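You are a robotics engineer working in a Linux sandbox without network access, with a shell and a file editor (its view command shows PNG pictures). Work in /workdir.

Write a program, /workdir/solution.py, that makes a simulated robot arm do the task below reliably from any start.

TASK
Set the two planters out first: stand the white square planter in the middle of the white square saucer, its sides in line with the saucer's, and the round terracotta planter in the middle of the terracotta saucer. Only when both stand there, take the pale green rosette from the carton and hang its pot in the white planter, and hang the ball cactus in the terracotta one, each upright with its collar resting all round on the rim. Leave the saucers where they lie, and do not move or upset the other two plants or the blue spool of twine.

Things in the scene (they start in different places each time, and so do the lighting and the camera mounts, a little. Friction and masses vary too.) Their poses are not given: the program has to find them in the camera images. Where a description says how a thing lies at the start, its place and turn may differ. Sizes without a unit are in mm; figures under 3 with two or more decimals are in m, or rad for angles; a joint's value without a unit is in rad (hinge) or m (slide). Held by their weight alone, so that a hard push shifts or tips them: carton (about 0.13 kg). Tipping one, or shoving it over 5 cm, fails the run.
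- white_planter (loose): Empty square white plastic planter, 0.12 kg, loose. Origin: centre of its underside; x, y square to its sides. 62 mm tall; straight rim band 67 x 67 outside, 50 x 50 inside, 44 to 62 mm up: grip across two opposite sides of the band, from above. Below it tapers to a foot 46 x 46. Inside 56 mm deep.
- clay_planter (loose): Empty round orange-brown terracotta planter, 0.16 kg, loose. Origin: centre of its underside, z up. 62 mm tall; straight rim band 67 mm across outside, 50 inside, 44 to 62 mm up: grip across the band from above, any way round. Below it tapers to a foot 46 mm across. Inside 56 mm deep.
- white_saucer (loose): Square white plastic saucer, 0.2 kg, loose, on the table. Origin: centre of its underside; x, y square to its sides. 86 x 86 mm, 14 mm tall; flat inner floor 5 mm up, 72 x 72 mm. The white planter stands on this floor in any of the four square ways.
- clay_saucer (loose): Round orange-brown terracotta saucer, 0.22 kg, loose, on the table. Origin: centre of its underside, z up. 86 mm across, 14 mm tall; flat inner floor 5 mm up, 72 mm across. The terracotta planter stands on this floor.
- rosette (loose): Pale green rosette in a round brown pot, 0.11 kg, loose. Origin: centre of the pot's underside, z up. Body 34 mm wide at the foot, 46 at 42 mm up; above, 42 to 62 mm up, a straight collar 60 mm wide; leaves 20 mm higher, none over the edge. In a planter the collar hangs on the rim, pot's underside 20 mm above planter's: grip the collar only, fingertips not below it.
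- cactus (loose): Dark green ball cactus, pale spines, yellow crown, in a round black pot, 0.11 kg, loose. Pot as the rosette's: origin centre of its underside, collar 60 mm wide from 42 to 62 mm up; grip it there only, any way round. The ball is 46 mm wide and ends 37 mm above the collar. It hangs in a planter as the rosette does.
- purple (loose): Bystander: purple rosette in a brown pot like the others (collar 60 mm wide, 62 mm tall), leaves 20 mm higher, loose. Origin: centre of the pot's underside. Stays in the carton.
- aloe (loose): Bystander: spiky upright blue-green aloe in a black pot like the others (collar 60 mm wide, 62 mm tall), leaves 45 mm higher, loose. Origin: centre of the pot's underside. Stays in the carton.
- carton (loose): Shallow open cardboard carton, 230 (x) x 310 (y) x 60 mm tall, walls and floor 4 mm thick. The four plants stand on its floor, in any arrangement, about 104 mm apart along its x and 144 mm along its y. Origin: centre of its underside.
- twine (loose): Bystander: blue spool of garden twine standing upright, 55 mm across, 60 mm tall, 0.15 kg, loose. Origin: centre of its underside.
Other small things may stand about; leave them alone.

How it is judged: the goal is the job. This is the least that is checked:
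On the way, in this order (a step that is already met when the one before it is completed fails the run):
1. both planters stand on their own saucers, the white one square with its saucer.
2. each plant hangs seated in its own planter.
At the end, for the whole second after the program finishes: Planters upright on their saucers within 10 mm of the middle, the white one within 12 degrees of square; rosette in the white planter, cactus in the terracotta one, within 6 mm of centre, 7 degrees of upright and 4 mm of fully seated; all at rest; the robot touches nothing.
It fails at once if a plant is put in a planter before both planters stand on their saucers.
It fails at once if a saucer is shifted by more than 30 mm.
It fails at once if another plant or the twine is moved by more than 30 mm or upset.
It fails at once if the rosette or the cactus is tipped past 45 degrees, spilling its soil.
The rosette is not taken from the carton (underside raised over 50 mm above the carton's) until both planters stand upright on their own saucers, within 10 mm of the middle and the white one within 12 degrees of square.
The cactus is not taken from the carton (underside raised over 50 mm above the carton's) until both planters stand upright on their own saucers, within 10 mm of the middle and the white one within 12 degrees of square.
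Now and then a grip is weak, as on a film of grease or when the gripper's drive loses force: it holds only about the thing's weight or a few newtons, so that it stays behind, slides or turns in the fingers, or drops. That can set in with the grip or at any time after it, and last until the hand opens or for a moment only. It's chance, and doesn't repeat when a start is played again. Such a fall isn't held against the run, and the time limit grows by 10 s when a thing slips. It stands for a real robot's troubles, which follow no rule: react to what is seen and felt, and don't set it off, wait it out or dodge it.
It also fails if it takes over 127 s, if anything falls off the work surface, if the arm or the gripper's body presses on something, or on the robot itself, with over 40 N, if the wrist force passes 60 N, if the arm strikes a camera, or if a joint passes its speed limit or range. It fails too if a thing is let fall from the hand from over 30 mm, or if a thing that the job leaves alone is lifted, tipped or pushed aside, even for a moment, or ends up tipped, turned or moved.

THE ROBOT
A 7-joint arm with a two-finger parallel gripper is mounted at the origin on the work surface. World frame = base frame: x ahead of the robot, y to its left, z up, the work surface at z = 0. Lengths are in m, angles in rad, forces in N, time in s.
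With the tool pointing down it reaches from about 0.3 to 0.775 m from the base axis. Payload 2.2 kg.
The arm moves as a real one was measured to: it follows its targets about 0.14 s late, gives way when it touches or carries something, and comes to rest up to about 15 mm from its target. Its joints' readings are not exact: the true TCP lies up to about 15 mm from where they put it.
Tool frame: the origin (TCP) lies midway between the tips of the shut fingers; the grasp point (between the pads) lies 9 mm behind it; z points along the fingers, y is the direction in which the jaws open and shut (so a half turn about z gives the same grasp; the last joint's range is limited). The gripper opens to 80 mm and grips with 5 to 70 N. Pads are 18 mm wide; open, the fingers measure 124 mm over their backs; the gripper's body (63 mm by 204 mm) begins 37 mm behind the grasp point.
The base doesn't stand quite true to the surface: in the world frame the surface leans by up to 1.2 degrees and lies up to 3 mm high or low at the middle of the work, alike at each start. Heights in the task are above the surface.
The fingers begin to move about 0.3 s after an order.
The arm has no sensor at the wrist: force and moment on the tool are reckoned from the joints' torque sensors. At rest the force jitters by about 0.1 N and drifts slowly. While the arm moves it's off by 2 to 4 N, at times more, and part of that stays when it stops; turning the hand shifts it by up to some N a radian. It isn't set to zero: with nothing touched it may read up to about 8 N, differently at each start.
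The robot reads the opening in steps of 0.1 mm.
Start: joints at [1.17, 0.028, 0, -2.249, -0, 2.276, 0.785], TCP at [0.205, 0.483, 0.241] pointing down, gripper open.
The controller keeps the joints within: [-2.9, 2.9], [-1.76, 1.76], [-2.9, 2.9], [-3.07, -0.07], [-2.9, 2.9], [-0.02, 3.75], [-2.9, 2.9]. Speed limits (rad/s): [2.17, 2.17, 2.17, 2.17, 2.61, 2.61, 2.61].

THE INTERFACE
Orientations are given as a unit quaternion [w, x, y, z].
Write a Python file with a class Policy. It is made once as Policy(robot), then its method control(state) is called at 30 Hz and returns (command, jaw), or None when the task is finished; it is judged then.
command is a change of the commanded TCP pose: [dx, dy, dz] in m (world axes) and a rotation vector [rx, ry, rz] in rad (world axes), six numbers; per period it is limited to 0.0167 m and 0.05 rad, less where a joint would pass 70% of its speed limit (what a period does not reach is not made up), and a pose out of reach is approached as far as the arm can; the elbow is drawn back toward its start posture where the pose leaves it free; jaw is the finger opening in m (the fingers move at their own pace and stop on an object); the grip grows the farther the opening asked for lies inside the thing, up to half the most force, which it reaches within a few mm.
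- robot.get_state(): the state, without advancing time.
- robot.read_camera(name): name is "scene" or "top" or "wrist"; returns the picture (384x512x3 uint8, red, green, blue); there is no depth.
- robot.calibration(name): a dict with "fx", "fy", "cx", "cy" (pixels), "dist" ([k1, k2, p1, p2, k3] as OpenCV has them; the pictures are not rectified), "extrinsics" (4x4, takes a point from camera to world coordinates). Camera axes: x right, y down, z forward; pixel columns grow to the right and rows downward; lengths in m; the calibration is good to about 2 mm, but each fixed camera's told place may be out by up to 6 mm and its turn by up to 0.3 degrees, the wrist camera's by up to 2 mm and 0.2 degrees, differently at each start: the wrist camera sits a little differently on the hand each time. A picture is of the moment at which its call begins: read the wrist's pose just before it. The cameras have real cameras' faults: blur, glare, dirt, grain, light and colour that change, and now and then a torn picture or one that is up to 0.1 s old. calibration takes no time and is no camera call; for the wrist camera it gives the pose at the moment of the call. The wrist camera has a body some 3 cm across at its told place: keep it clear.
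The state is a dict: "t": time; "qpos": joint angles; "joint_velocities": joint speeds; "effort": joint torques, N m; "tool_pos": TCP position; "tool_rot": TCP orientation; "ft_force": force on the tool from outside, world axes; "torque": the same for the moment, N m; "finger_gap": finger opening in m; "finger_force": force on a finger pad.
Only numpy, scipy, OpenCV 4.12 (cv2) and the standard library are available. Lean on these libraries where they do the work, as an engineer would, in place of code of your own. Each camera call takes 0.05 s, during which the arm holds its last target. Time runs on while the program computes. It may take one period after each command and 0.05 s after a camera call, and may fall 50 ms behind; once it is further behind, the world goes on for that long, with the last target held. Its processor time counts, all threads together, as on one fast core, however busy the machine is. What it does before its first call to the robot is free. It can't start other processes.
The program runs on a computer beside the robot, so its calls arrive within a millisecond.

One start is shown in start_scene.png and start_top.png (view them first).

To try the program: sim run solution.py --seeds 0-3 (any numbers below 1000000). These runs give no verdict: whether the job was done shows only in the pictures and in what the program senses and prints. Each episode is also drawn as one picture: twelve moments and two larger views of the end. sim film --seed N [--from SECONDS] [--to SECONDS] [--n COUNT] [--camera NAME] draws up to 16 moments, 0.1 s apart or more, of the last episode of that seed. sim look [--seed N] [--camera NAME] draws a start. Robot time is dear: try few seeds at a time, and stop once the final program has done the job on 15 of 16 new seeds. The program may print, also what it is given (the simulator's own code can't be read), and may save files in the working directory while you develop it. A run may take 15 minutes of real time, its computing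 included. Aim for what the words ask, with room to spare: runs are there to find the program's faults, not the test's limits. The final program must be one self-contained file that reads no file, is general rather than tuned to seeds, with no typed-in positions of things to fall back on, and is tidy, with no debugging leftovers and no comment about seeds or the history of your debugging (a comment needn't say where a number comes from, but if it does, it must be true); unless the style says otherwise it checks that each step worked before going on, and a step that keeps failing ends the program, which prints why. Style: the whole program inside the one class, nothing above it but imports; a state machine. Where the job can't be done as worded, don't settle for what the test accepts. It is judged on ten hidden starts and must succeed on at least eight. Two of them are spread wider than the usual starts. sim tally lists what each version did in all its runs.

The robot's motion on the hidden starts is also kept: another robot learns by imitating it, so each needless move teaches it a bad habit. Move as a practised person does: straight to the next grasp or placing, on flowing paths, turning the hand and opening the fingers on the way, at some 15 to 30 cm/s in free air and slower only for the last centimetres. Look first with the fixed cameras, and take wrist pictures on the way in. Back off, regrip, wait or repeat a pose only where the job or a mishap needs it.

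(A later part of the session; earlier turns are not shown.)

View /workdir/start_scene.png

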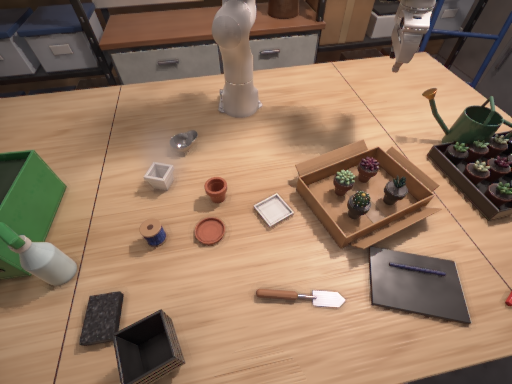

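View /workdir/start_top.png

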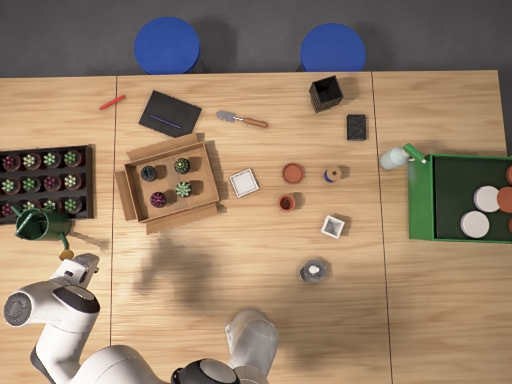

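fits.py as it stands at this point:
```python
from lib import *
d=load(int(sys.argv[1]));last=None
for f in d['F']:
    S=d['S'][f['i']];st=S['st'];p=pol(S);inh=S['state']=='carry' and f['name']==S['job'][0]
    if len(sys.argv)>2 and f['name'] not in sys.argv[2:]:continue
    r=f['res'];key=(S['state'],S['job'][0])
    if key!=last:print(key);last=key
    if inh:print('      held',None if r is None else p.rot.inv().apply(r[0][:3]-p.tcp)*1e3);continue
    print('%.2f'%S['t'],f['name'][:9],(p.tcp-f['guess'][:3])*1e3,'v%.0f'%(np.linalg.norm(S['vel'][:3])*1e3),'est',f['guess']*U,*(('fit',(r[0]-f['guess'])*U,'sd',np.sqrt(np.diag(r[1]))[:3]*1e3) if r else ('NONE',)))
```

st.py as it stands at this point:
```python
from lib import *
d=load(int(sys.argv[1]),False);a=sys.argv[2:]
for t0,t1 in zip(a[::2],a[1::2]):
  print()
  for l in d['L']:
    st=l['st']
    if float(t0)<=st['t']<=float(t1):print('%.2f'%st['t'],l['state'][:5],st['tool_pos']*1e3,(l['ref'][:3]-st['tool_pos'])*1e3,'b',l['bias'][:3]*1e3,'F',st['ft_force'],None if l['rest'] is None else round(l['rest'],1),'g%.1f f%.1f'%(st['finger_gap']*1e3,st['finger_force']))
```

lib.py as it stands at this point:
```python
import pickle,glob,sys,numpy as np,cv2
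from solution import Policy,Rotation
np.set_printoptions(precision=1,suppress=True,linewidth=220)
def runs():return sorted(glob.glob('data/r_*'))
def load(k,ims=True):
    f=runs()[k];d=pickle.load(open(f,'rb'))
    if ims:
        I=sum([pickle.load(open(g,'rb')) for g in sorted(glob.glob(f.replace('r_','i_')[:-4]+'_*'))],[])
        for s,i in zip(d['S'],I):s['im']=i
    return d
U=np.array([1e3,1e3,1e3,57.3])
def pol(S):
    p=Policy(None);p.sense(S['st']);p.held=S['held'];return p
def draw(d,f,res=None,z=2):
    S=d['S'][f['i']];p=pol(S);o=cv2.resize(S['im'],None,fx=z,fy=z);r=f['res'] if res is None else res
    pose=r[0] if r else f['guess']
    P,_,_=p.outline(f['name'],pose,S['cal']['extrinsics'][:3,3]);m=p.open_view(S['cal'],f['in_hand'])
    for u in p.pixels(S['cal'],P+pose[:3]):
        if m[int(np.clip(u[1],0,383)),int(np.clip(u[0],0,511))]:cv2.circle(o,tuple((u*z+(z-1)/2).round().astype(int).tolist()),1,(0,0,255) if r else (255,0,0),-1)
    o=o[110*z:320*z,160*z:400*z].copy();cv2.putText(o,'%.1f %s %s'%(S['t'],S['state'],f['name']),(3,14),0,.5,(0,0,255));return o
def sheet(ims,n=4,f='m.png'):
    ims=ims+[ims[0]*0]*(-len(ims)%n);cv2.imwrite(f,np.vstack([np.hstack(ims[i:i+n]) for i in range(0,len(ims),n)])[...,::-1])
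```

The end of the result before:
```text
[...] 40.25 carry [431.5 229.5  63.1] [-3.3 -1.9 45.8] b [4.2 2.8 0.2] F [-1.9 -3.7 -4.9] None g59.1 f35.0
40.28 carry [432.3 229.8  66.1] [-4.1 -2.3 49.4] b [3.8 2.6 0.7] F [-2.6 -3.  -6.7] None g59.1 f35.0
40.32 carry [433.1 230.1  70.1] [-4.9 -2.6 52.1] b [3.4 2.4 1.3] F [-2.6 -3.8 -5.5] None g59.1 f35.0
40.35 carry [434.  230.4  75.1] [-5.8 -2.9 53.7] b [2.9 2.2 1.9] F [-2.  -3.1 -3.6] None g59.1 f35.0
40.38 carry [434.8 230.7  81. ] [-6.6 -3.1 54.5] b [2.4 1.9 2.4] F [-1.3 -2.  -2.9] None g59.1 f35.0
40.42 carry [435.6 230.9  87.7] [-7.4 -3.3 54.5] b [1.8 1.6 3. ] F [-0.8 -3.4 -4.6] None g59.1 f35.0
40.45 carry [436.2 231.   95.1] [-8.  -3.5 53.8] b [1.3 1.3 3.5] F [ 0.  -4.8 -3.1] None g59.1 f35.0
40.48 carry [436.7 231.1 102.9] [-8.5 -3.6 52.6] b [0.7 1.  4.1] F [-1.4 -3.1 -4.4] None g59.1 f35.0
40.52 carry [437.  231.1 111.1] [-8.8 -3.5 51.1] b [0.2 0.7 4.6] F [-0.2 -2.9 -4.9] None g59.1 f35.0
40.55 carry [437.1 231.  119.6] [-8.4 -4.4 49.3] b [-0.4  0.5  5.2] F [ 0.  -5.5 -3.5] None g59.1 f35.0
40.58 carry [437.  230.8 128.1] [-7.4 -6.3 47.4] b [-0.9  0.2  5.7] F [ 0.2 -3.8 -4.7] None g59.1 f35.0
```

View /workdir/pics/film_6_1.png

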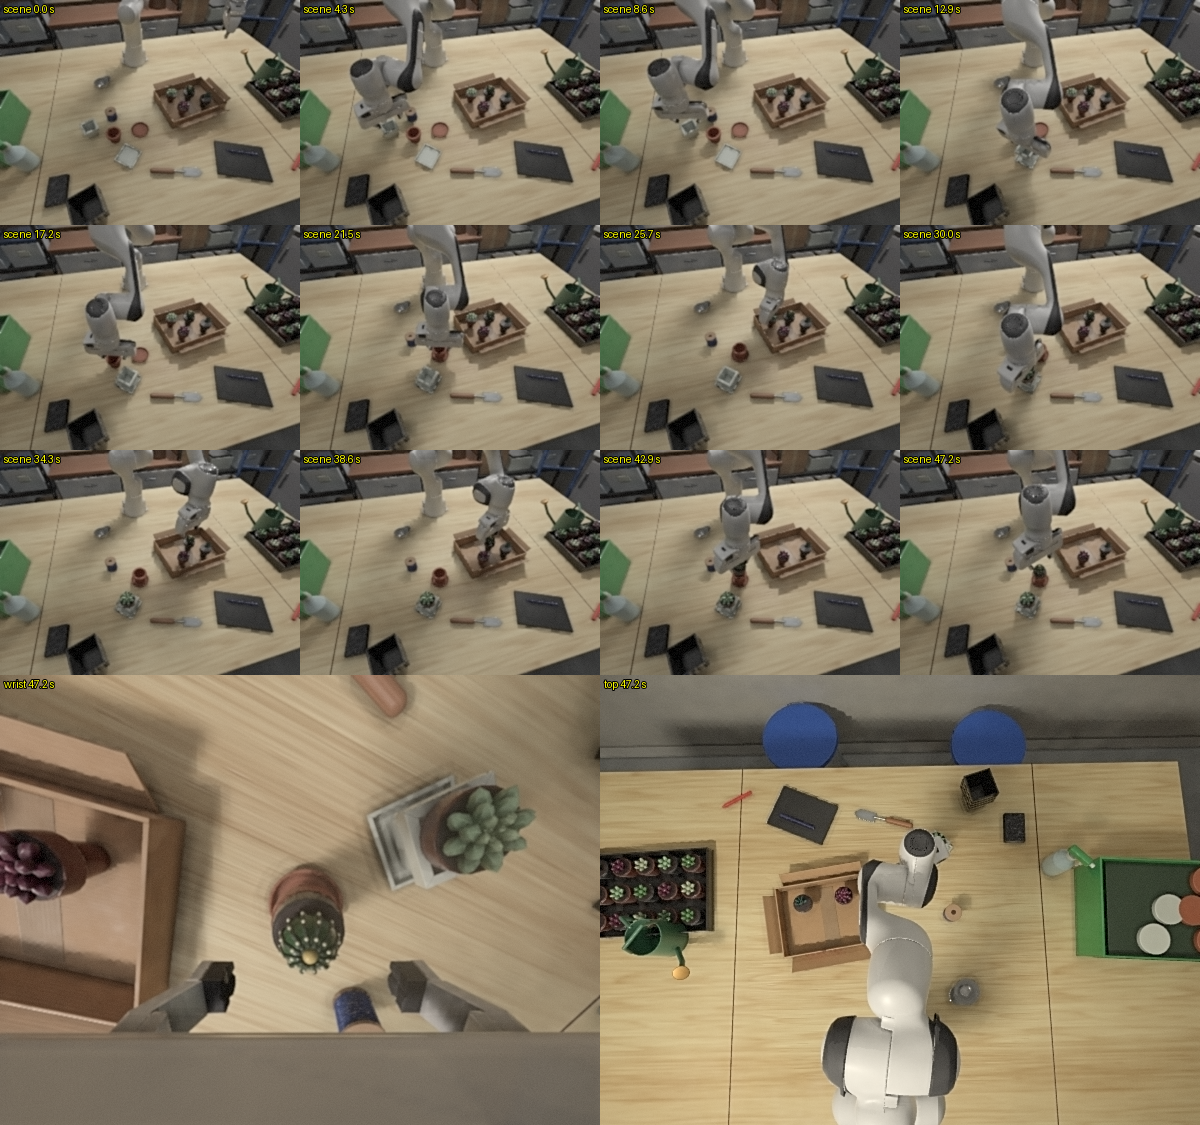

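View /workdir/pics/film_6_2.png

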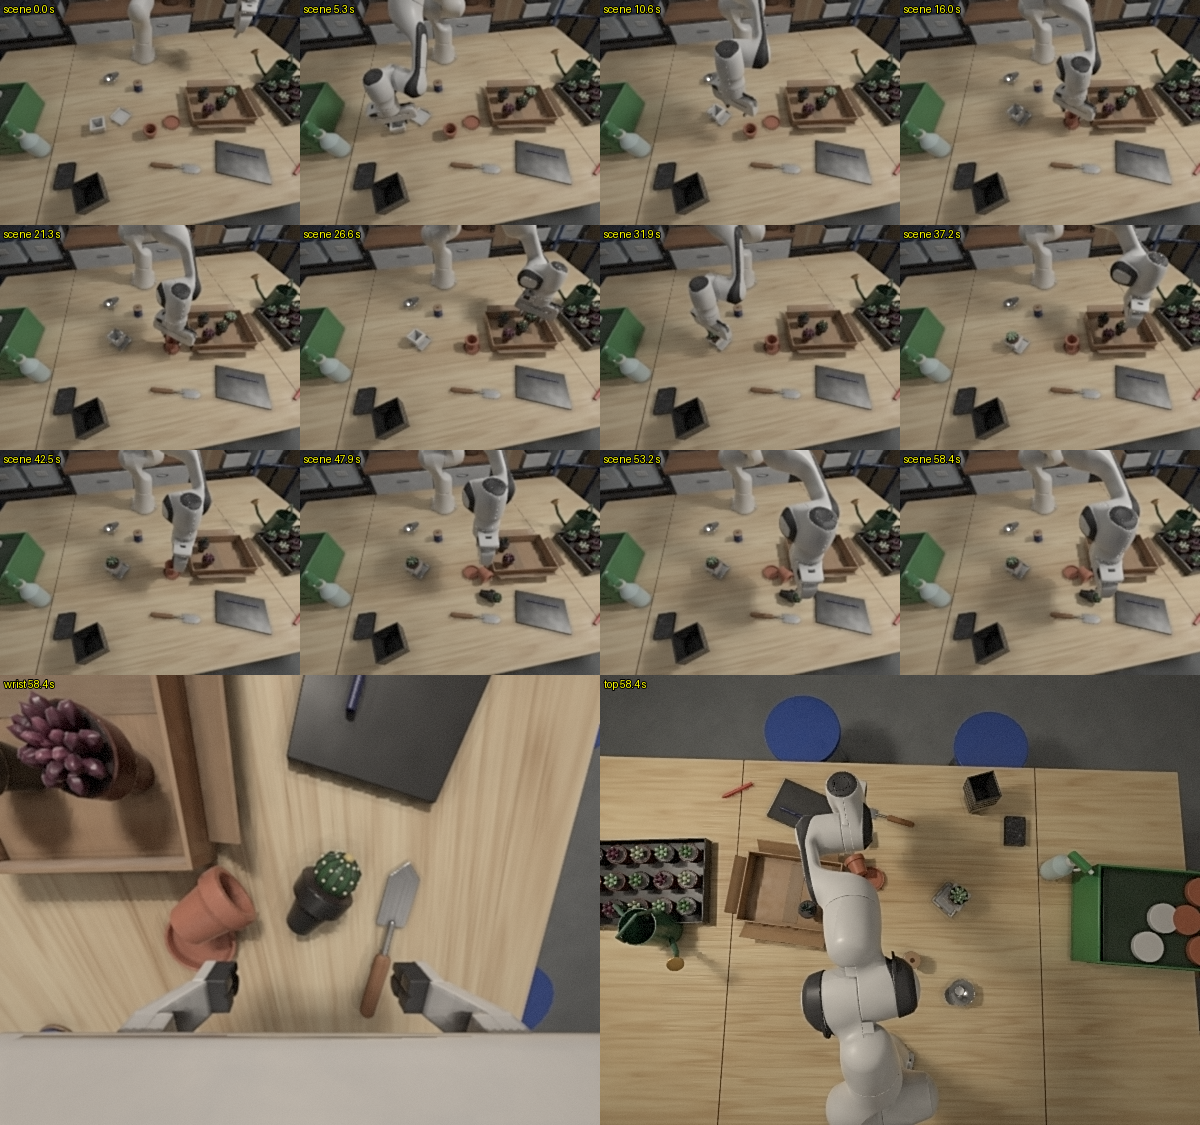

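```bash
cd /workdir; python3 fits.py 1 cactus clay_planter clay_saucer | cut -c1-130; python3 st.py 1 41.8 42.7 | cut -c1-140
cat > sh.py <<'E'
from lib import *
d=load(int(sys.argv[1]));ims=[]
for a in sys.argv[2:]:
    n,t=a.split('@');F=[f for f in d['F'] if f['name'].startswith(n)];ims.append(draw(d,min(F,key=lambda f:abs(d['S'][f['i']]['t']-float(t)))))
sheet(ims)
E
python3 sh.py 1 clay_p@14.5 clay_s@14.5 clay_p@15.5 clay_p@16.7 ros@31 white_p@31 cac@37.6 cac@38.3 cac@41 clay_p@41.2 cac@42 cac@42.9
```

View /workdir/m.png

```text
('reach', 'clay_planter')
10.63 clay_plan [-52.7 -36.7 135.8] v190 est [632. -60.   0.   0.] fit [-6.9 12.7 -0.   0. ] sd [0.4 0.9 1.6]
10.78 clay_plan [-26.1 -31.3 121.6] v126 est [625.1 -47.4   0.    0. ] fit [-0.1  0.3 -0.9 -0. ] sd [0.4 0.7 1.4]
10.93 clay_plan [-12.8 -18.6 108.4] v113 est [625.1 -47.2  -0.6   0. ] fit [ 0.5  0.2  2.  -0. ] sd [0.5 0.6 1.2]
11.08 clay_plan [ -8.1 -10.2  91.9] v38 est [625.3 -47.    0.6   0. ] fit [0.  0.3 0.4 0. ] sd [0.5 0.5 1.3]
11.23 clay_plan [-5.1 -6.9 80.2] v29 est [625.4 -46.8   0.8   0. ] fit [-0.8 -0.  -1.9 -0. ] sd [0.6 0.4 1.4]
11.38 clay_plan [-1.5 -5.2 76.5] v61 est [625.  -46.8   0.2   0. ] fit [-0.5 -0.1 -2.  -0. ] sd [0.6 0.4 1.4]
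11.53 clay_plan [ 0.1 -3.5 72.2] v43 est [624.9 -46.9  -0.4   0. ] fit [-0.2 -0.  -1.6 -0. ] sd [0.6 0.4 1.4]
11.68 clay_plan [ 0.2 -1.9 65.1] v31 est [624.9 -46.9  -0.8   0. ] fit [ 0.  -0.1 -1.2  0. ] sd [0.6 0.5 1.6]
11.83 clay_plan [-0.1 -0.8 57.8] v25 est [624.9 -47.   -1.   -0. ] fit [-0.4  0.4 -1.6 -0. ] sd [0.7 0.9 2.6]
11.98 clay_plan [-0.  -0.3 52.3] v9 est [624.9 -47.   -1.1  -0. ] fit [ 6.8  5.5 -6.1 -0. ] sd [0.7 0.8 2.5]
('carry', 'clay_planter')
13.43 clay_sauc [ 30.8 -56.5 149.3] v185 est [584.  56.   0.   0.] NONE
      held None
13.58 clay_sauc [ 11.9 -25.  146.5] v115 est [584.  56.   0.   0.] NONE
      held None
13.73 clay_sauc [  0.4 -10.3 134.9] v132 est [584.  56.   0.   0.] fit [-11.6  16.1   2.2   0. ] sd [1.1 1.9 8.4]
      held None
13.88 clay_sauc [  6.3 -24.7 117.9] v35 est [572.5  72.1   2.    0. ] fit [ 0.3  0.3 -0.4 -0. ] sd [0.9 1.8 6.7]
      held None
14.03 clay_sauc [  4.7 -24.3 107.9] v53 est [572.7  72.3   1.9   0. ] fit [-0.1  1.7 -4.  -0. ] sd [0.8 1.6 5.5]
      held None
14.18 clay_sauc [  4.6 -17.9 108.2] v101 est [572.6  72.9   0.4   0. ] fit [ 0.2 -0.4  1.3  0. ] sd [0.8 1.2 5.7]
      held None
14.33 clay_sauc [  3.3  -8.8 101.6] v70 est [572.7  72.7   0.8   0. ] fit [ 0.3 -1.7  3.2 -0. ] sd [0.8 0.8 4.2]
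      held None
14.48 clay_sauc [ 1.7 -3.3 87.3] v46 est [572.8  71.9   2.5   0. ] fit [ 0.5 -1.1  3.6 -0. ] sd [0.7 0.6 3.4]
      held [-2.8 -8.6 60.6]
14.63 clay_sauc [ 0.5 -2.1 73.5] v28 est [572.9  71.4   3.9  -0. ] fit [ 0.6 -0.5  0.4 -0. ] sd [0.8 0.7 3.8]
      held [-3.  -8.2 61. ]
14.78 clay_sauc [-0.3 -2.  66.5] v14 est [573.1  71.2   4.1  -0. ] fit [ 1.3 -1.2  0.5 -0. ] sd [0.8 0.6 3.4]
      held [-3.7 -8.4 62.5]
14.93 clay_sauc [-0.3 -3.  65.4] v5 est [573.4  70.9   4.3  -0. ] fit [-0.2  0.3  0.5 -0. ] sd [0.9 0.6 4.5]
      held [-5.1 -8.3 65.5]
15.08 clay_sauc [ 0.3 -4.9 65.4] v22 est [573.3  71.    4.4  -0. ] fit [-0.7  0.1 -1.3 -0. ] sd [1.1 0.6 4.8]
      held [-4.8 -8.6 64.2]
15.23 clay_sauc [-0.2 -6.5 64.6] v25 est [573.2  71.    4.3  -0. ] fit [ 0.2  0.3 -1.   0. ] sd [0.9 0.6 4.3]
      held [-5.  -8.5 64.5]
15.38 clay_sauc [-1.8 -7.7 63. ] v8 est [573.3  71.1   4.2  -0. ] fit [-0.   0.3  0.8  0. ] sd [0.7 0.7 4.1]
      held [-5.1 -8.2 64.8]
15.53 clay_sauc [-3.  -8.6 60.7] v2 est [573.3  71.1   4.4  -0. ] fit [-0.1  0.4  0.3 -0. ] sd [0.6 0.6 3.5]
      held [-4.  -8.3 62.3]
('check', 'clay_planter')
16.02 clay_plan [-2.1 -9.8 63.6] v33 est [572.4  71.7   0.6 -43.5] NONE
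16.13 clay_plan [-1.9 -9.9 63.7] v140 est [572.4  71.7   0.6 -43.5] NONE
16.25 clay_plan [-0.9 -9.8 65.9] v101 est [572.4  71.7   0.6 -43.5] NONE
16.37 clay_plan [ 1.6 -9.6 74.8] v36 est [572.4  71.7   0.6 -43.5] fit [-5.8 -4.8  3.1  0. ] sd [0.9 0.6 2.3]
16.48 clay_plan [ 8.3 -5.7 86.6] v23 est [567.1  67.8   2.4 -43.5] fit [-0.2 -0.6  2.6  0. ] sd [0.8 0.5 2. ]
16.60 clay_plan [ 9.2 -5.5 98. ] v14 est [566.9  67.5   3.3 -43.5] fit [ 0.6 -0.8  2.3  0. ] sd [0.7 0.5 1.7]
16.72 clay_plan [  8.9  -5.4 105.1] v9 est [567.1  67.2   4.  -43.5] fit [ 0.6 -0.5  2.5 -0. ] sd [0.7 0.5 1.5]
16.83 clay_plan [  8.1  -5.4 107.3] v6 est [567.2  67.1   4.7 -43.5] fit [ 0.4 -0.5  1.6  0. ] sd [0.7 0.5 1.5]
16.95 clay_plan [  6.8  -5.4 106.4] v4 est [567.3  67.    5.1 -43.5] fit [ 0.6 -0.5  1.8  0. ] sd [0.7 0.5 1.5]
17.07 clay_plan [  5.4  -5.4 105. ] v3 est [567.4  66.9   5.4 -43.5] fit [ 0.3 -0.3  1.2 -0. ] sd [0.7 0.5 1.5]
17.18 clay_plan [  4.5  -5.5 104.2] v2 est [567.4  66.9   5.6 -43.5] fit [ 0.5 -0.5  1.1 -0. ] sd [0.7 0.5 1.4]
('search', 'clay_planter')
17.77 clay_plan [  6.5  -7.2 140.1] v21 est [564.  68.   0.   0.] fit [ 3.2 -1.4  5.7 -0. ] sd [0.8 0.6 1.7]
('reach', 'clay_planter')
17.92 clay_plan [  3.3  -5.9 143.3] v97 est [567.2  66.6   5.7  -0. ] fit [ 0.3 -0.5  1.2 -0. ] sd [0.8 0.6 1.8]
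18.07 clay_plan [ -0.8  -5.7 138.6] v152 est [567.6  66.1   6.8  -0. ] fit [-0.2  0.3 -0.7 -0. ] sd [0.7 0.6 1.7]
18.22 clay_plan [ -6.   -5.3 121.7] v107 est [567.5  66.2   6.5  -0. ] fit [0.1 0.1 0.5 0. ] sd [0.6 0.6 1.4]
18.37 clay_plan [-7.6 -3.9 97. ] v58 est [567.5  66.3   6.7  -0. ] fit [0.5 0.  0.8 0. ] sd [0.6 0.5 1.2]
18.52 clay_plan [-8.9 -3.  75.9] v1 est [567.8  66.4   7.1  -0. ] fit [-0.3  0.7 -0.8 -0. ] sd [0.8 0.5 1.7]
18.67 clay_plan [-7.1 -2.7 69.1] v22 est [567.7  66.7   6.8  -0. ] fit [ 1.3  0.3  3.1 -0. ] sd [0.9 0.4 2.2]
18.82 clay_plan [-3.4 -1.8 70.7] v50 est [567.9  66.8   7.1  -0. ] fit [-0.4 -0.3 -1.5  0. ] sd [0.9 0.5 1.7]
18.97 clay_plan [-1.7 -1.  69.9] v36 est [567.8  66.7   6.8  -0. ] NONE
19.12 clay_plan [-1.3 -0.6 63.5] v25 est [567.8  66.7   6.8  -0. ] NONE
19.27 clay_plan [-1.  -0.3 55.5] v16 est [567.8  66.7   6.8  -0. ] NONE
('carry', 'clay_planter')
19.92 clay_sauc [-4.1 -3.9 49.5] v0 est [573.3  71.2   4.6  -0. ] fit [-0.5  0.4 -2.3 -0. ] sd [0.6 0.8 3.6]
      held [-0.  -8.3 54.7]
20.07 clay_sauc [-3.4 -4.2 51.8] v150 est [572.8  71.5   2.5  -0. ] fit [ 0.2 -0.1  1.4 -0. ] sd [0.6 0.6 3.4]
      held None
20.22 clay_sauc [ 0.3 -3.3 54.7] v1 est [572.9  71.4   3.1  -0. ] fit [ 0.4 -0.3  1.5  0. ] sd [0.7 0.6 3.5]
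      held None
20.37 clay_sauc [ 2.4 -2.5 60.3] v39 est [573.   71.3   3.6  -0. ] fit [ 0.3 -0.2  2.7  0. ] sd [0.9 0.6 4.2]
      held None
20.52 clay_sauc [ 2.4 -2.2 60.7] v27 est [573.   71.2   4.2  -0. ] fit [ 0.2 -0.  -2.2  0. ] sd [1.  0.6 4.4]
      held None
20.67 clay_sauc [ 0.8 -2.4 60. ] v25 est [573.1  71.2   3.8  -0. ] fit [ 0.5 -0.3  1.  -0. ] sd [0.8 0.5 3.7]
      held [ 1.6 -8.9 50.4]
20.82 clay_sauc [-2.  -2.6 58. ] v25 est [573.2  71.1   3.9  -0. ] fit [-0.1 -0.5 -2.4  0. ] sd [0.9 0.6 4. ]
      held None
20.97 clay_sauc [-4.7 -2.8 56.4] v25 est [573.2  71.1   3.7  -0. ] fit [ 0.4 -0.8  1.2 -0. ] sd [0.6 0.6 3. ]
      held None
21.12 clay_sauc [-7.  -3.6 54.5] v25 est [573.2  70.9   3.9  -0. ] fit [ 0.   0.3 -2.3  0. ] sd [0.6 0.6 3. ]
      held None
21.27 clay_sauc [-8.3 -4.8 53.3] v25 est [573.2  71.    3.6  -0. ] fit [-0.   0.5 -1.   0. ] sd [0.5 0.6 2.9]
      held None
21.42 clay_sauc [-8.7 -5.7 50.6] v7 est [573.2  71.1   3.4  -0. ] fit [ 0.1  0.4  0.5 -0. ] sd [0.5 0.6 3.2]
      held None
21.57 clay_sauc [-8.1 -5.7 50.5] v1 est [573.3  71.1   3.6  -0. ] fit [ 0.3 -0.6  0.3  0. ] sd [0.5 0.6 2.8]
      held None
21.72 clay_sauc [-7.7 -5.7 50.5] v1 est [573.3  71.    3.6  -0. ] fit [-0.1  0.2 -1.2 -0. ] sd [0.5 0.7 3.3]
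      held None
21.87 clay_sauc [-7.3 -5.7 50.6] v1 est [573.3  71.    3.4  -0. ] fit [ 0.2 -0.3  0.5  0. ] sd [0.5 0.7 3.3]
      held None
22.02 clay_sauc [-7.  -5.7 50.8] v1 est [573.4  71.    3.3  -0. ] fit [-0.2 -0.2  1.7  0. ] sd [0.5 0.7 3.4]
      held None
22.17 clay_sauc [-6.8 -5.7 50.5] v0 est [573.4  71.    3.5  -0. ] fit [-0.3  0.4 -0.6 -0. ] sd [0.5 0.6 3.2]
      held None
22.32 clay_sauc [-6.6 -5.8 50.6] v0 est [573.3  71.    3.3  -0. ] fit [-0.3  0.2  0.1  0. ] sd [0.5 0.6 3.4]
      held None
('check', 'clay_planter')
22.80 clay_plan [-5.6 -6.6 50.2] v33 est [572.3  71.3   3.6 -43. ] NONE
22.92 clay_plan [-5.7 -7.1 49.8] v140 est [572.3  71.3   3.6 -43. ] fit [-6.2 -4.   0.4 -0. ] sd [1.6 0.7 3.1]
23.03 clay_plan [-0.3 -4.5 50.1] v140 est [568.8  68.8   4.6 -43. ] fit [ 2.5  3.9 -8.6 -0. ] sd [1.2 1.1 3.9]
('reach', 'cactus')
36.72 cactus [ -7.9 -62.5 150.6] v161 est [540. 328.   4.   0.] fit [-13.3   4.6  -3.3   0. ] sd [0.5 0.5 2.9]
36.87 cactus [  8.1 -37.7 142.3] v106 est [526.8 332.6   1.    0. ] fit [ 0.   0.2 -0.4  0. ] sd [0.5 0.5 2.2]
37.02 cactus [  6.6 -18.4 133.5] v78 est [526.8 332.7   0.7   0. ] fit [ 0.3  0.2  3.3 -0. ] sd [0.5 0.6 1.8]
37.17 cactus [  3.1  -9.  123.1] v122 est [526.9 332.6   2.6   0. ] fit [ 0.1  0.5  1.6 -0. ] sd [0.5 0.8 1.6]
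37.32 cactus [  0.9  -7.  108.7] v82 est [527.  332.8   3.2   0. ] fit [ 0.   0.2  1.5 -0. ] sd [0.4 0.8 1.4]
37.47 cactus [ 0.4 -5.5 91.7] v63 est [527.  332.8   3.9   0. ] fit [-0.1  0.1  1.6 -0. ] sd [0.4 0.8 2.2]
37.62 cactus [ 0.5 -3.6 77.5] v44 est [526.9 332.8   4.1   0. ] fit [ 0.7  1.8 -5.8  0. ] sd [0.7 1.  3.4]
37.77 cactus [ 0.7 -2.1 68.7] v31 est [527.1 333.4   3.8   0. ] fit [ 0.9  1.6 -6.5 -0. ] sd [0.7 1.  3.2]
37.92 cactus [ 0.7 -1.8 64.9] v25 est [527.5 334.6   2.7   0. ] fit [-0.4 -0.3 -8.   0. ] sd [0.7 1.1 3.4]
38.07 cactus [ 0.9 -1.2 62.9] v19 est [527.6 335.    1.6  -0. ] fit [ -0.5  -2.2 -10.9  -0. ] sd [0.6 1.2 3.8]
38.22 cactus [ 0.9 -0.8 60.7] v7 est [527.6 335.    0.7  -0. ] fit [ -0.6  -2.9 -12.   -0. ] sd [0.6 1.2 3.8]
38.37 cactus [ 0.9 -0.8 58.7] v4 est [527.6 335.   -0.2  -0. ] fit [ -0.7  -3.4 -12.7   0. ] sd [0.5 1.2 3.6]
('carry', 'cactus')
40.72 clay_plan [-17.2  50.1 182.8] v186 est [571.9  70.6   3.1 -43. ] fit [ 4.2 13.7 -4.8 -0. ] sd [ 2.   3.7 10.6]
      held None
40.87 clay_plan [-16.5  24.3 163.8] v73 est [572.6  72.4   2.6 -43. ] NONE
      held None
41.02 clay_plan [-13.4  14.5 150.1] v36 est [572.6  72.4   2.6 -43. ] fit [ 2.2 13.4 20.9 -0. ] sd [1.  1.3 6.1]
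      held None
41.17 clay_plan [-12.8   7.9 140.5] v8 est [573.6  75.7   2.3 -43. ] NONE
      held None
41.32 clay_plan [-11.5   6.5 135.7] v2 est [573.6  75.7   2.3 -43. ] NONE
      held None
41.47 clay_plan [ -9.1   4.8 135.3] v0 est [573.6  75.7   2.3 -43. ] fit [1.6 6.7 0.7 0. ] sd [0.9 1.2 6.4]
      held [-3.2 -0.5 67. ]
41.62 clay_plan [ -7.3  -1.3 136.3] v36 est [574.8  79.8   2.3 -43. ] fit [0.9 2.4 3.1 0. ] sd [0.8 1.  6.2]
      held [-3.6 -0.7 67.6]
41.77 clay_plan [ -4.2  -2.3 136.6] v54 est [575.2  81.    2.5 -43. ] fit [ 6.6  9.2 13.1 -0. ] sd [0.6 0.9 3.6]
      held [-3.8 -0.9 67.6]
41.92 clay_plan [ -1.7  -2.  133.6] v83 est [575.4  81.1   2.6 -43. ] fit [2.  1.3 5.4 0. ] sd [0.7 1.  6.6]
      held [-3.9 -0.8 68.4]
42.07 clay_plan [ -0.8  -1.2 123.2] v59 est [575.8  81.2   2.7 -43. ] fit [1.5 1.7 3.2 0. ] sd [0.7 1.2 6.7]
      held None
42.22 clay_plan [  1.7   0.8 112.1] v41 est [576.2  81.5   2.8 -43. ] fit [1.3 1.8 1.1 0. ] sd [0.7 1.2 6.1]
      held None
('check', 'cactus')
42.70 cactus [ 6.   6.8 68.5] v33 est [576.1  79.   47.3  71.2] fit [ 4.3  4.3  1.8 -0. ] sd [0.5 1.1 3.3]
42.82 cactus [ 2.3  3.6 69. ] v140 est [579.8  82.1  46.8  71.2] fit [ 0.7  1.2  2.5 -0. ] sd [0.5 1.  3.1]
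42.93 cactus [ 3.4  3.5 69.8] v140 est [580.   82.5  47.3  71.2] fit [ 0.5  0.9  1.9 -0. ] sd [0.5 1.  3.1]
43.05 cactus [ 4.9  3.7 76.5] v140 est [580.1  82.6  47.6  71.2] fit [0.5 0.7 1.3 0. ] sd [0.5 1.1 3.5]
43.17 cactus [ 5.8  4.  91.4] v107 est [580.1  82.7  47.8  71.2] fit [ 0.4  0.2  0.9 -0. ] sd [0.6 1.3 4.4]
43.28 cactus [  5.3   4.2 111.3] v40 est [580.1  82.7  47.9  71.2] fit [-2.6  1.5 -1.1  0. ] sd [0.5 1.3 2.3]
43.40 cactus [  4.2   4.1 130.4] v18 est [579.6  82.9  47.6  71.2] fit [ 1.   0.7 19.  -0. ] sd [0.4 1.  1.7]
43.52 cactus [  2.8   4.1 142.2] v10 est [579.5  82.7  47.9  71.2] fit [ 1.   0.7 16.2  0. ] sd [0.4 0.9 1.7]
43.63 cactus [  2.    4.6 145.5] v8 est [579.5  82.1  49.   71.2] fit [ 1.1  1.2 15.1  0. ] sd [0.4 0.9 1.8]
43.75 cactus [  1.1   5.4 142. ] v12 est [579.4  81.   51.7  71.2] fit [ 1.2  2.6 12.6  0. ] sd [0.4 0.9 1.8]
43.87 cactus [ -0.4   5.1 137.4] v15 est [579.6  80.7  55.   71.2] fit [ 1.   2.7  9.2 -0. ] sd [0.4 0.9 1.8]
('search', 'cactus')
43.95 cactus [  6.8  37.6 192.1] v3 est [572.  48.   0.   0.] fit [ 2.6  5.3 12.9 -0. ] sd [0.8 3.1 5.5]
('reach', 'cactus')
44.10 cactus [  4.1  31.8 179.2] v163 est [574.6  53.3  12.9  -0. ] fit [ 1.7  8.8 14.2 -0. ] sd [0.9 4.5 8.1]
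44.25 cactus [ -0.5  19.1 165.5] v170 est [575.8  59.2  22.   -0. ] fit [ 2.1  7.6 11.7 -0. ] sd [0.6 3.8 7.1]
44.40 cactus [ -6.4   2.9 144.5] v136 est [576.9  63.   27.4  -0. ] fit [ 4.   8.5 12.9 -0. ] sd [0.3 2.8 5.6]
44.55 cactus [-10.5  -7.3 114.4] v15 est [579.2  67.   33.2  -0. ] fit [ 4.5 -0.7  4.9 -0. ] sd [0.4 1.2 2. ]
44.70 cactus [-13.3  -5.5  92.9] v98 est [582.2  67.4  38.   -0. ] fit [ 1.4 -0.1  3.8 -0. ] sd [0.5 1.4 2.1]
44.85 cactus [-7.4 -0.8 95.9] v53 est [583.   67.2  39.4  -0. ] fit [-0.5 14.3  3.2 -0. ] sd [0.3 0.7 1.5]
45.00 cactus [ -0.3   0.2 102.1] v62 est [582.5  68.   39.5  -0. ] fit [-4.6 18.  -0.1  0. ] sd [0.4 0.7 1.5]
45.15 cactus [  3.8  -9.  103.7] v72 est [581.5  77.9  42.3  -0. ] fit [-1.2  5.7  2.9  0. ] sd [0.3 1.  2.1]
45.30 cactus [  4.4  -8.7 103.7] v22 est [580.8  81.2  43.   -0. ] fit [-0.1  0.3 -0.1 -0. ] sd [0.3 0.9 1.7]
45.45 cactus [  3.4  -4.3 103.5] v90 est [580.7  81.3  42.9  -0. ] fit [0.3 0.5 2.  0. ] sd [0.3 0.7 1.5]
45.60 cactus [ 0.1 -2.1 97.2] v62 est [580.8  81.4  43.6  -0. ] fit [0.5 1.1 3.7 0. ] sd [0.5 0.7 1.5]
45.75 cactus [-2.2 -1.6 84.5] v42 est [581.   81.6  44.3  -0. ] fit [-0.   0.9  0.1  0. ] sd [0.5 1.1 4.3]
45.90 cactus [-2.4 -1.7 71.8] v30 est [581.   82.   44.3  -0. ] fit [0.2 1.  4.  0. ] sd [0.4 1.  3.3]
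46.05 cactus [-0.8 -0.9 67.8] v25 est [581.1  82.1  44.4  -0. ] fit [ 6.4 11.6  6.9 -0. ] sd [0.5 0.6 2.5]
46.20 cactus [-1.7 -0.4 60.3] v125 est [581.1  82.3  44.5  -0. ] fit [11.2 22.7  3.5  0. ] sd [0.4 0.4 1.3]
46.35 cactus [-1.5 -1.4 61.2] v178 est [581.9  84.   44.5  -0. ] NONE
46.50 cactus [ 3.7  0.3 78.1] v69 est [581.9  84.   44.5  -0. ] NONE
46.65 cactus [  5.4   1.2 102. ] v8 est [581.9  84.   44.5  -0. ] NONE
46.80 cactus [  4.8   1.3 116.1] v2 est [581.9  84.   44.5  -0. ] NONE
46.95 cactus [  3.9   1.1 118.5] v0 est [581.9  84.   44.5  -0. ] NONE
47.10 cactus [  2.3   0.8 117. ] v0 est [581.9  84.   44.5  -0. ] NONE
47.25 cactus [  1.1   0.5 116. ] v0 est [581.9  84.   44.5  -0. ] NONE
47.40 cactus [  0.9   0.5 115.8] v0 est [581.9  84.   44.5  -0. ] NONE
47.55 cactus [  0.7   0.4 115.7] v0 est [581.9  84.   44.5  -0. ] NONE
47.70 cactus [  0.6   0.4 116. ] v0 est [581.9  84.   44.5  -0. ] NONE
47.85 cactus [  0.5   0.3 116.9] v0 est [581.9  84.   44.5  -0. ] NONE
48.00 cactus [  0.4   0.3 117.7] v0 est [581.9  84.   44.5  -0. ] NONE
48.15 cactus [  0.4   0.3 118.2] v0 est [581.9  84.   44.5  -0. ] NONE
48.30 cactus [  0.3   0.3 118.2] v0 est [581.9  84.   44.5  -0. ] NONE
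48.45 cactus [  0.2   0.3 118.1] v0 est [581.9  84.   44.5  -0. ] NONE
('search', 'cactus')
48.93 cactus [-127.4  -44.   173.6] v17 est [708. 128.   0.   0.] fit [-0.  -5.2  7.4  0. ] sd [2.9 0.7 3.8]
('reach', 'cactus')
49.55 cactus [-62.3 -17.4 156.4] v142 est [708.  122.9   7.4   0. ] NONE
49.70 cactus [-33.5  -8.4 138. ] v57 est [708.  122.9   7.4   0. ] NONE
49.85 cactus [-15.4  -3.6 123.6] v29 est [708.  122.9   7.4   0. ] NONE
50.00 cactus [ -5.2  -1.5 116.2] v8 est [708.  122.9   7.4   0. ] NONE
50.15 cactus [  0.   -0.7 115.8] v3 est [708.  122.9   7.4   0. ] fit [  2.7 -10.2  -0.4   0. ] sd [0.6 2.6 4. ]
50.30 cactus [ -0.5   9.7 119.1] v31 est [710.7 112.8   7.3   0. ] NONE
50.45 cactus [  1.6   8.1 122.3] v18 est [710.7 112.8   7.3   0. ] NONE
50.60 cactus [  2.1   5.3 122.2] v5 est [710.7 112.8   7.3   0. ] NONE
50.75 cactus [  2.3   3.3 121.7] v2 est [710.7 112.8   7.3   0. ] NONE
50.90 cactus [  2.2   2.  120.7] v1 est [710.7 112.8   7.3   0. ] NONE
51.05 cactus [  1.9   1.  119.5] v0 est [710.7 112.8   7.3   0. ] NONE
51.20 cactus [  1.1   0.3 118.6] v0 est [710.7 112.8   7.3   0. ] NONE
51.35 cactus [  0.5   0.  117.7] v0 est [710.7 112.8   7.3   0. ] NONE
51.50 cactus [  0.1  -0.1 117.3] v0 est [710.7 112.8   7.3   0. ] NONE
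51.65 cactus [ -0.   -0.2 117.2] v0 est [710.7 112.8   7.3   0. ] NONE
51.80 cactus [  0.1  -0.3 117.1] v0 est [710.7 112.8   7.3   0. ] NONE
51.95 cactus [  0.4  -0.4 117.1] v0 est [710.7 112.8   7.3   0. ] NONE
52.10 cactus [  0.7  -0.5 116.9] v0 est [710.7 112.8   7.3   0. ] NONE
52.25 cactus [  0.9  -0.5 116.8] v0 est [710.7 112.8   7.3   0. ] NONE
52.40 cactus [  1.   -0.5 116.7] v0 est [710.7 112.8   7.3   0. ] NONE
('search', 'cactus')
52.88 cactus [ -8.7 -15.  141.3] v12 est [724. 128.   0.   0.] NONE
52.97 cactus [ -8.9 -15.  145.3] v10 est [724. 128.   0.   0.] NONE
53.05 cactus [ -9.3 -15.1 147.6] v6 est [724. 128.   0.   0.] NONE
53.13 cactus [ -9.9 -15.2 148.4] v3 est [724. 128.   0.   0.] NONE
53.22 cactus [-10.7 -15.3 148.4] v2 est [724. 128.   0.   0.] NONE
53.30 cactus [-11.4 -15.5 148.1] v1 est [724. 128.   0.   0.] NONE
53.38 cactus [-12.1 -15.6 147.9] v1 est [724. 128.   0.   0.] NONE
53.47 cactus [-12.6 -15.7 148. ] v0 est [724. 128.   0.   0.] NONE
53.55 cactus [-13.  -15.7 148.3] v0 est [724. 128.   0.   0.] NONE
53.63 cactus [-13.3 -15.8 148.8] v0 est [724. 128.   0.   0.] NONE
53.72 cactus [-13.5 -15.8 149.3] v0 est [724. 128.   0.   0.] NONE
53.80 cactus [-13.7 -15.8 149.7] v0 est [724. 128.   0.   0.] NONE
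53.88 cactus [-13.8 -15.9 150. ] v0 est [724. 128.   0.   0.] NONE
53.97 cactus [-14.  -15.9 150.2] v0 est [724. 128.   0.   0.] NONE
54.05 cactus [-14.  -15.9 150.2] v0 est [724. 128.   0.   0.] NONE
54.13 cactus [-14.1 -15.9 150.1] v0 est [724. 128.   0.   0.] NONE
54.22 cactus [-14.2 -15.9 150.1] v0 est [724. 128.   0.   0.] NONE
54.30 cactus [-14.3 -15.9 150.1] v0 est [724. 128.   0.   0.] NONE
54.38 cactus [-14.3 -15.9 150.1] v0 est [724. 128.   0.   0.] NONE
54.47 cactus [-14.4 -15.9 150. ] v0 est [724. 128.   0.   0.] NONE
54.55 cactus [-14.4 -16.  150. ] v0 est [724. 128.   0.   0.] NONE
54.63 cactus [-14.4 -16.  150. ] v0 est [724. 128.   0.   0.] NONE
54.72 cactus [-14.4 -15.9 150. ] v0 est [724. 128.   0.   0.] NONE
54.80 cactus [-14.5 -15.9 150. ] v0 est [724. 128.   0.   0.] NONE
54.88 cactus [-14.5 -15.8 150. ] v0 est [724. 128.   0.   0.] NONE
54.97 cactus [-14.5 -15.6 150. ] v0 est [724. 128.   0.   0.] NONE
55.05 cactus [-14.6 -15.6 150. ] v0 est [724. 128.   0.   0.] NONE
55.13 cactus [-14.6 -15.5 150. ] v0 est [724. 128.   0.   0.] NONE
55.22 cactus [-14.6 -15.5 150. ] v0 est [724. 128.   0.   0.] NONE
55.30 cactus [-14.6 -15.4 150. ] v0 est [724. 128.   0.   0.] NONE
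55.38 cactus [-14.6 -15.4 150. ] v0 est [724. 128.   0.   0.] NONE
55.47 cactus [-14.6 -15.4 150. ] v0 est [724. 128.   0.   0.] NONE
55.55 cactus [-14.6 -15.4 150. ] v0 est [724. 128.   0.   0.] NONE
55.63 cactus [-14.6 -15.4 150. ] v0 est [724. 128.   0.   0.] NONE
55.72 cactus [-14.6 -15.4 150. ] v0 est [724. 128.   0.   0.] NONE
55.80 cactus [-14.6 -15.4 150. ] v0 est [724. 128.   0.   0.] NONE
55.88 cactus [-14.6 -15.4 150. ] v0 est [724. 128.   0.   0.] NONE
55.97 cactus [-14.6 -15.5 150. ] v0 est [724. 128.   0.   0.] NONE
56.05 cactus [-14.6 -15.5 150. ] v0 est [724. 128.   0.   0.] NONE
56.13 cactus [-14.6 -15.6 150. ] v0 est [724. 128.   0.   0.] NONE
56.22 cactus [-14.6 -15.6 150.1] v0 est [724. 128.   0.   0.] NONE
56.30 cactus [-14.5 -15.5 150.2] v0 est [724. 128.   0.   0.] NONE
56.38 cactus [-14.4 -15.5 150.4] v0 est [724. 128.   0.   0.] NONE
56.47 cactus [-14.3 -15.5 150.6] v0 est [724. 128.   0.   0.] NONE

41.85 carry [572.7  78.9 138.1] [  3.8   4.4 -15.4] b [6.3 1.3 2.7] F [-1.4 -1.3 -6.8] -6.3 g59.4 f35.0
41.88 carry [573.2  79.  137.3] [  3.3   4.5 -17.4] b [6.5 1.5 2.6] F [-1.8 -2.2 -5.9] -6.2 g59.4 f35.0
41.92 carry [573.6  79.  136.2] [  3.1   4.7 -18.5] b [6.7 1.7 2.5] F [-1.8 -0.2 -5. ] -6.2 g59.4 f35.0
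42.00 carry [574.5  79.4 131.2] [  2.7   4.6 -19.5] b [7.  2.4 2.2] F [-1.4 -1.  -4.7] -6.1 g59.4 f35.0
42.03 carry [574.7  79.6 128.7] [  2.6   4.5 -19. ] b [7.2 2.7 2.1] F [-0.1 -0.3 -4.7] -6.1 g59.4 f35.0
42.07 carry [575.   79.9 126. ] [  2.5   4.4 -18.1] b [7.3 3.  2. ] F [ 0.6 -0.7 -4.9] -6.0 g59.4 f35.0
42.15 carry [575.6  80.9 118.4] [  2.1   3.7 -14.7] b [7.6 3.6 1.8] F [ 0.2 -2.  -5.9] -6.0 g59.4 f35.0
42.18 carry [575.9  81.3 115.5] [  2.    3.3 -13.2] b [7.6 3.8 1.7] F [-3.  -2.1  2.9] -5.9 g59.4 f35.0
42.22 relea [577.8  82.2 114.9] [0.1 2.4 0. ] b [7.6 3.8 1.7] F [ 0.  -1.   3.8] None g59.4 f35.0
42.30 relea [580.4  84.7 114.8] [-2.5 -0.1  0.1] b [7.6 3.8 1.7] F [-1.2 -0.3  2.7] None g59.4 f35.0
42.33 relea [581.1  85.3 115. ] [-3.1 -0.7 -0.1] b [7.6 3.8 1.7] F [-1.4 -1.3 -2.4] None g59.4 f35.0
42.37 relea [581.5  85.6 115.2] [-3.5 -1.  -0.3] b [7.6 3.8 1.7] F [-0.1 -2.2 -3.8] None g59.4 f35.0
42.40 relea [581.7  85.7 115.4] [-3.7 -1.  -0.5] b [7.6 3.8 1.7] F [ 0.5 -2.4 -3. ] None g59.4 f35.0
42.43 relea [581.8  85.7 115.5] [-3.9 -1.  -0.6] b [7.6 3.8 1.7] F [ 0.8 -2.5 -2.7] None g59.4 f35.0
42.47 relea [582.   85.7 115.7] [-4.1 -1.1 -0.8] b [7.6 3.8 1.7] F [ 1.  -2.3 -3.1] None g59.4 f35.0
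42.50 relea [582.1  85.7 115.8] [-4.2 -1.1 -0.9] b [7.6 3.8 1.7] F [ 1.3 -1.8 -4.3] None g59.4 f35.0
42.53 relea [582.1  85.7 115.7] [-4.2 -1.1 -0.9] b [7.6 3.8 1.7] F [ 1.2 -1.8 -4. ] None g59.4 f35.0
42.57 relea [582.1  85.7 115.8] [-4.2 -1.1 -0.9] b [7.6 3.8 1.7] F [ 1.  -2.1 -3.9] None g59.4 f35.0
42.60 relea [582.1  85.7 115.8] [-4.2 -1.1 -0.9] b [7.6 3.8 1.7] F [ 1.1 -1.8 -3.6] None g60.6 f0.0
42.63 relea [582.1  85.7 115.8] [-4.2 -1.1 -0.9] b [7.6 3.8 1.7] F [ 1.2 -2.  -3.6] None g62.8 f0.0
42.67 check [582.1  85.7 115.7] [-4.2 -1.1 -0.9] b [7.3 3.7 1.6] F [ 1.1 -2.  -3.5] None g65.5 f0.0
42.70 check [582.1  85.8 115.7] [-4.2 -1.1  0.3] b [7.  3.6 1.6] F [ 1.  -2.3 -3.7] None g68.7 f0.0
```

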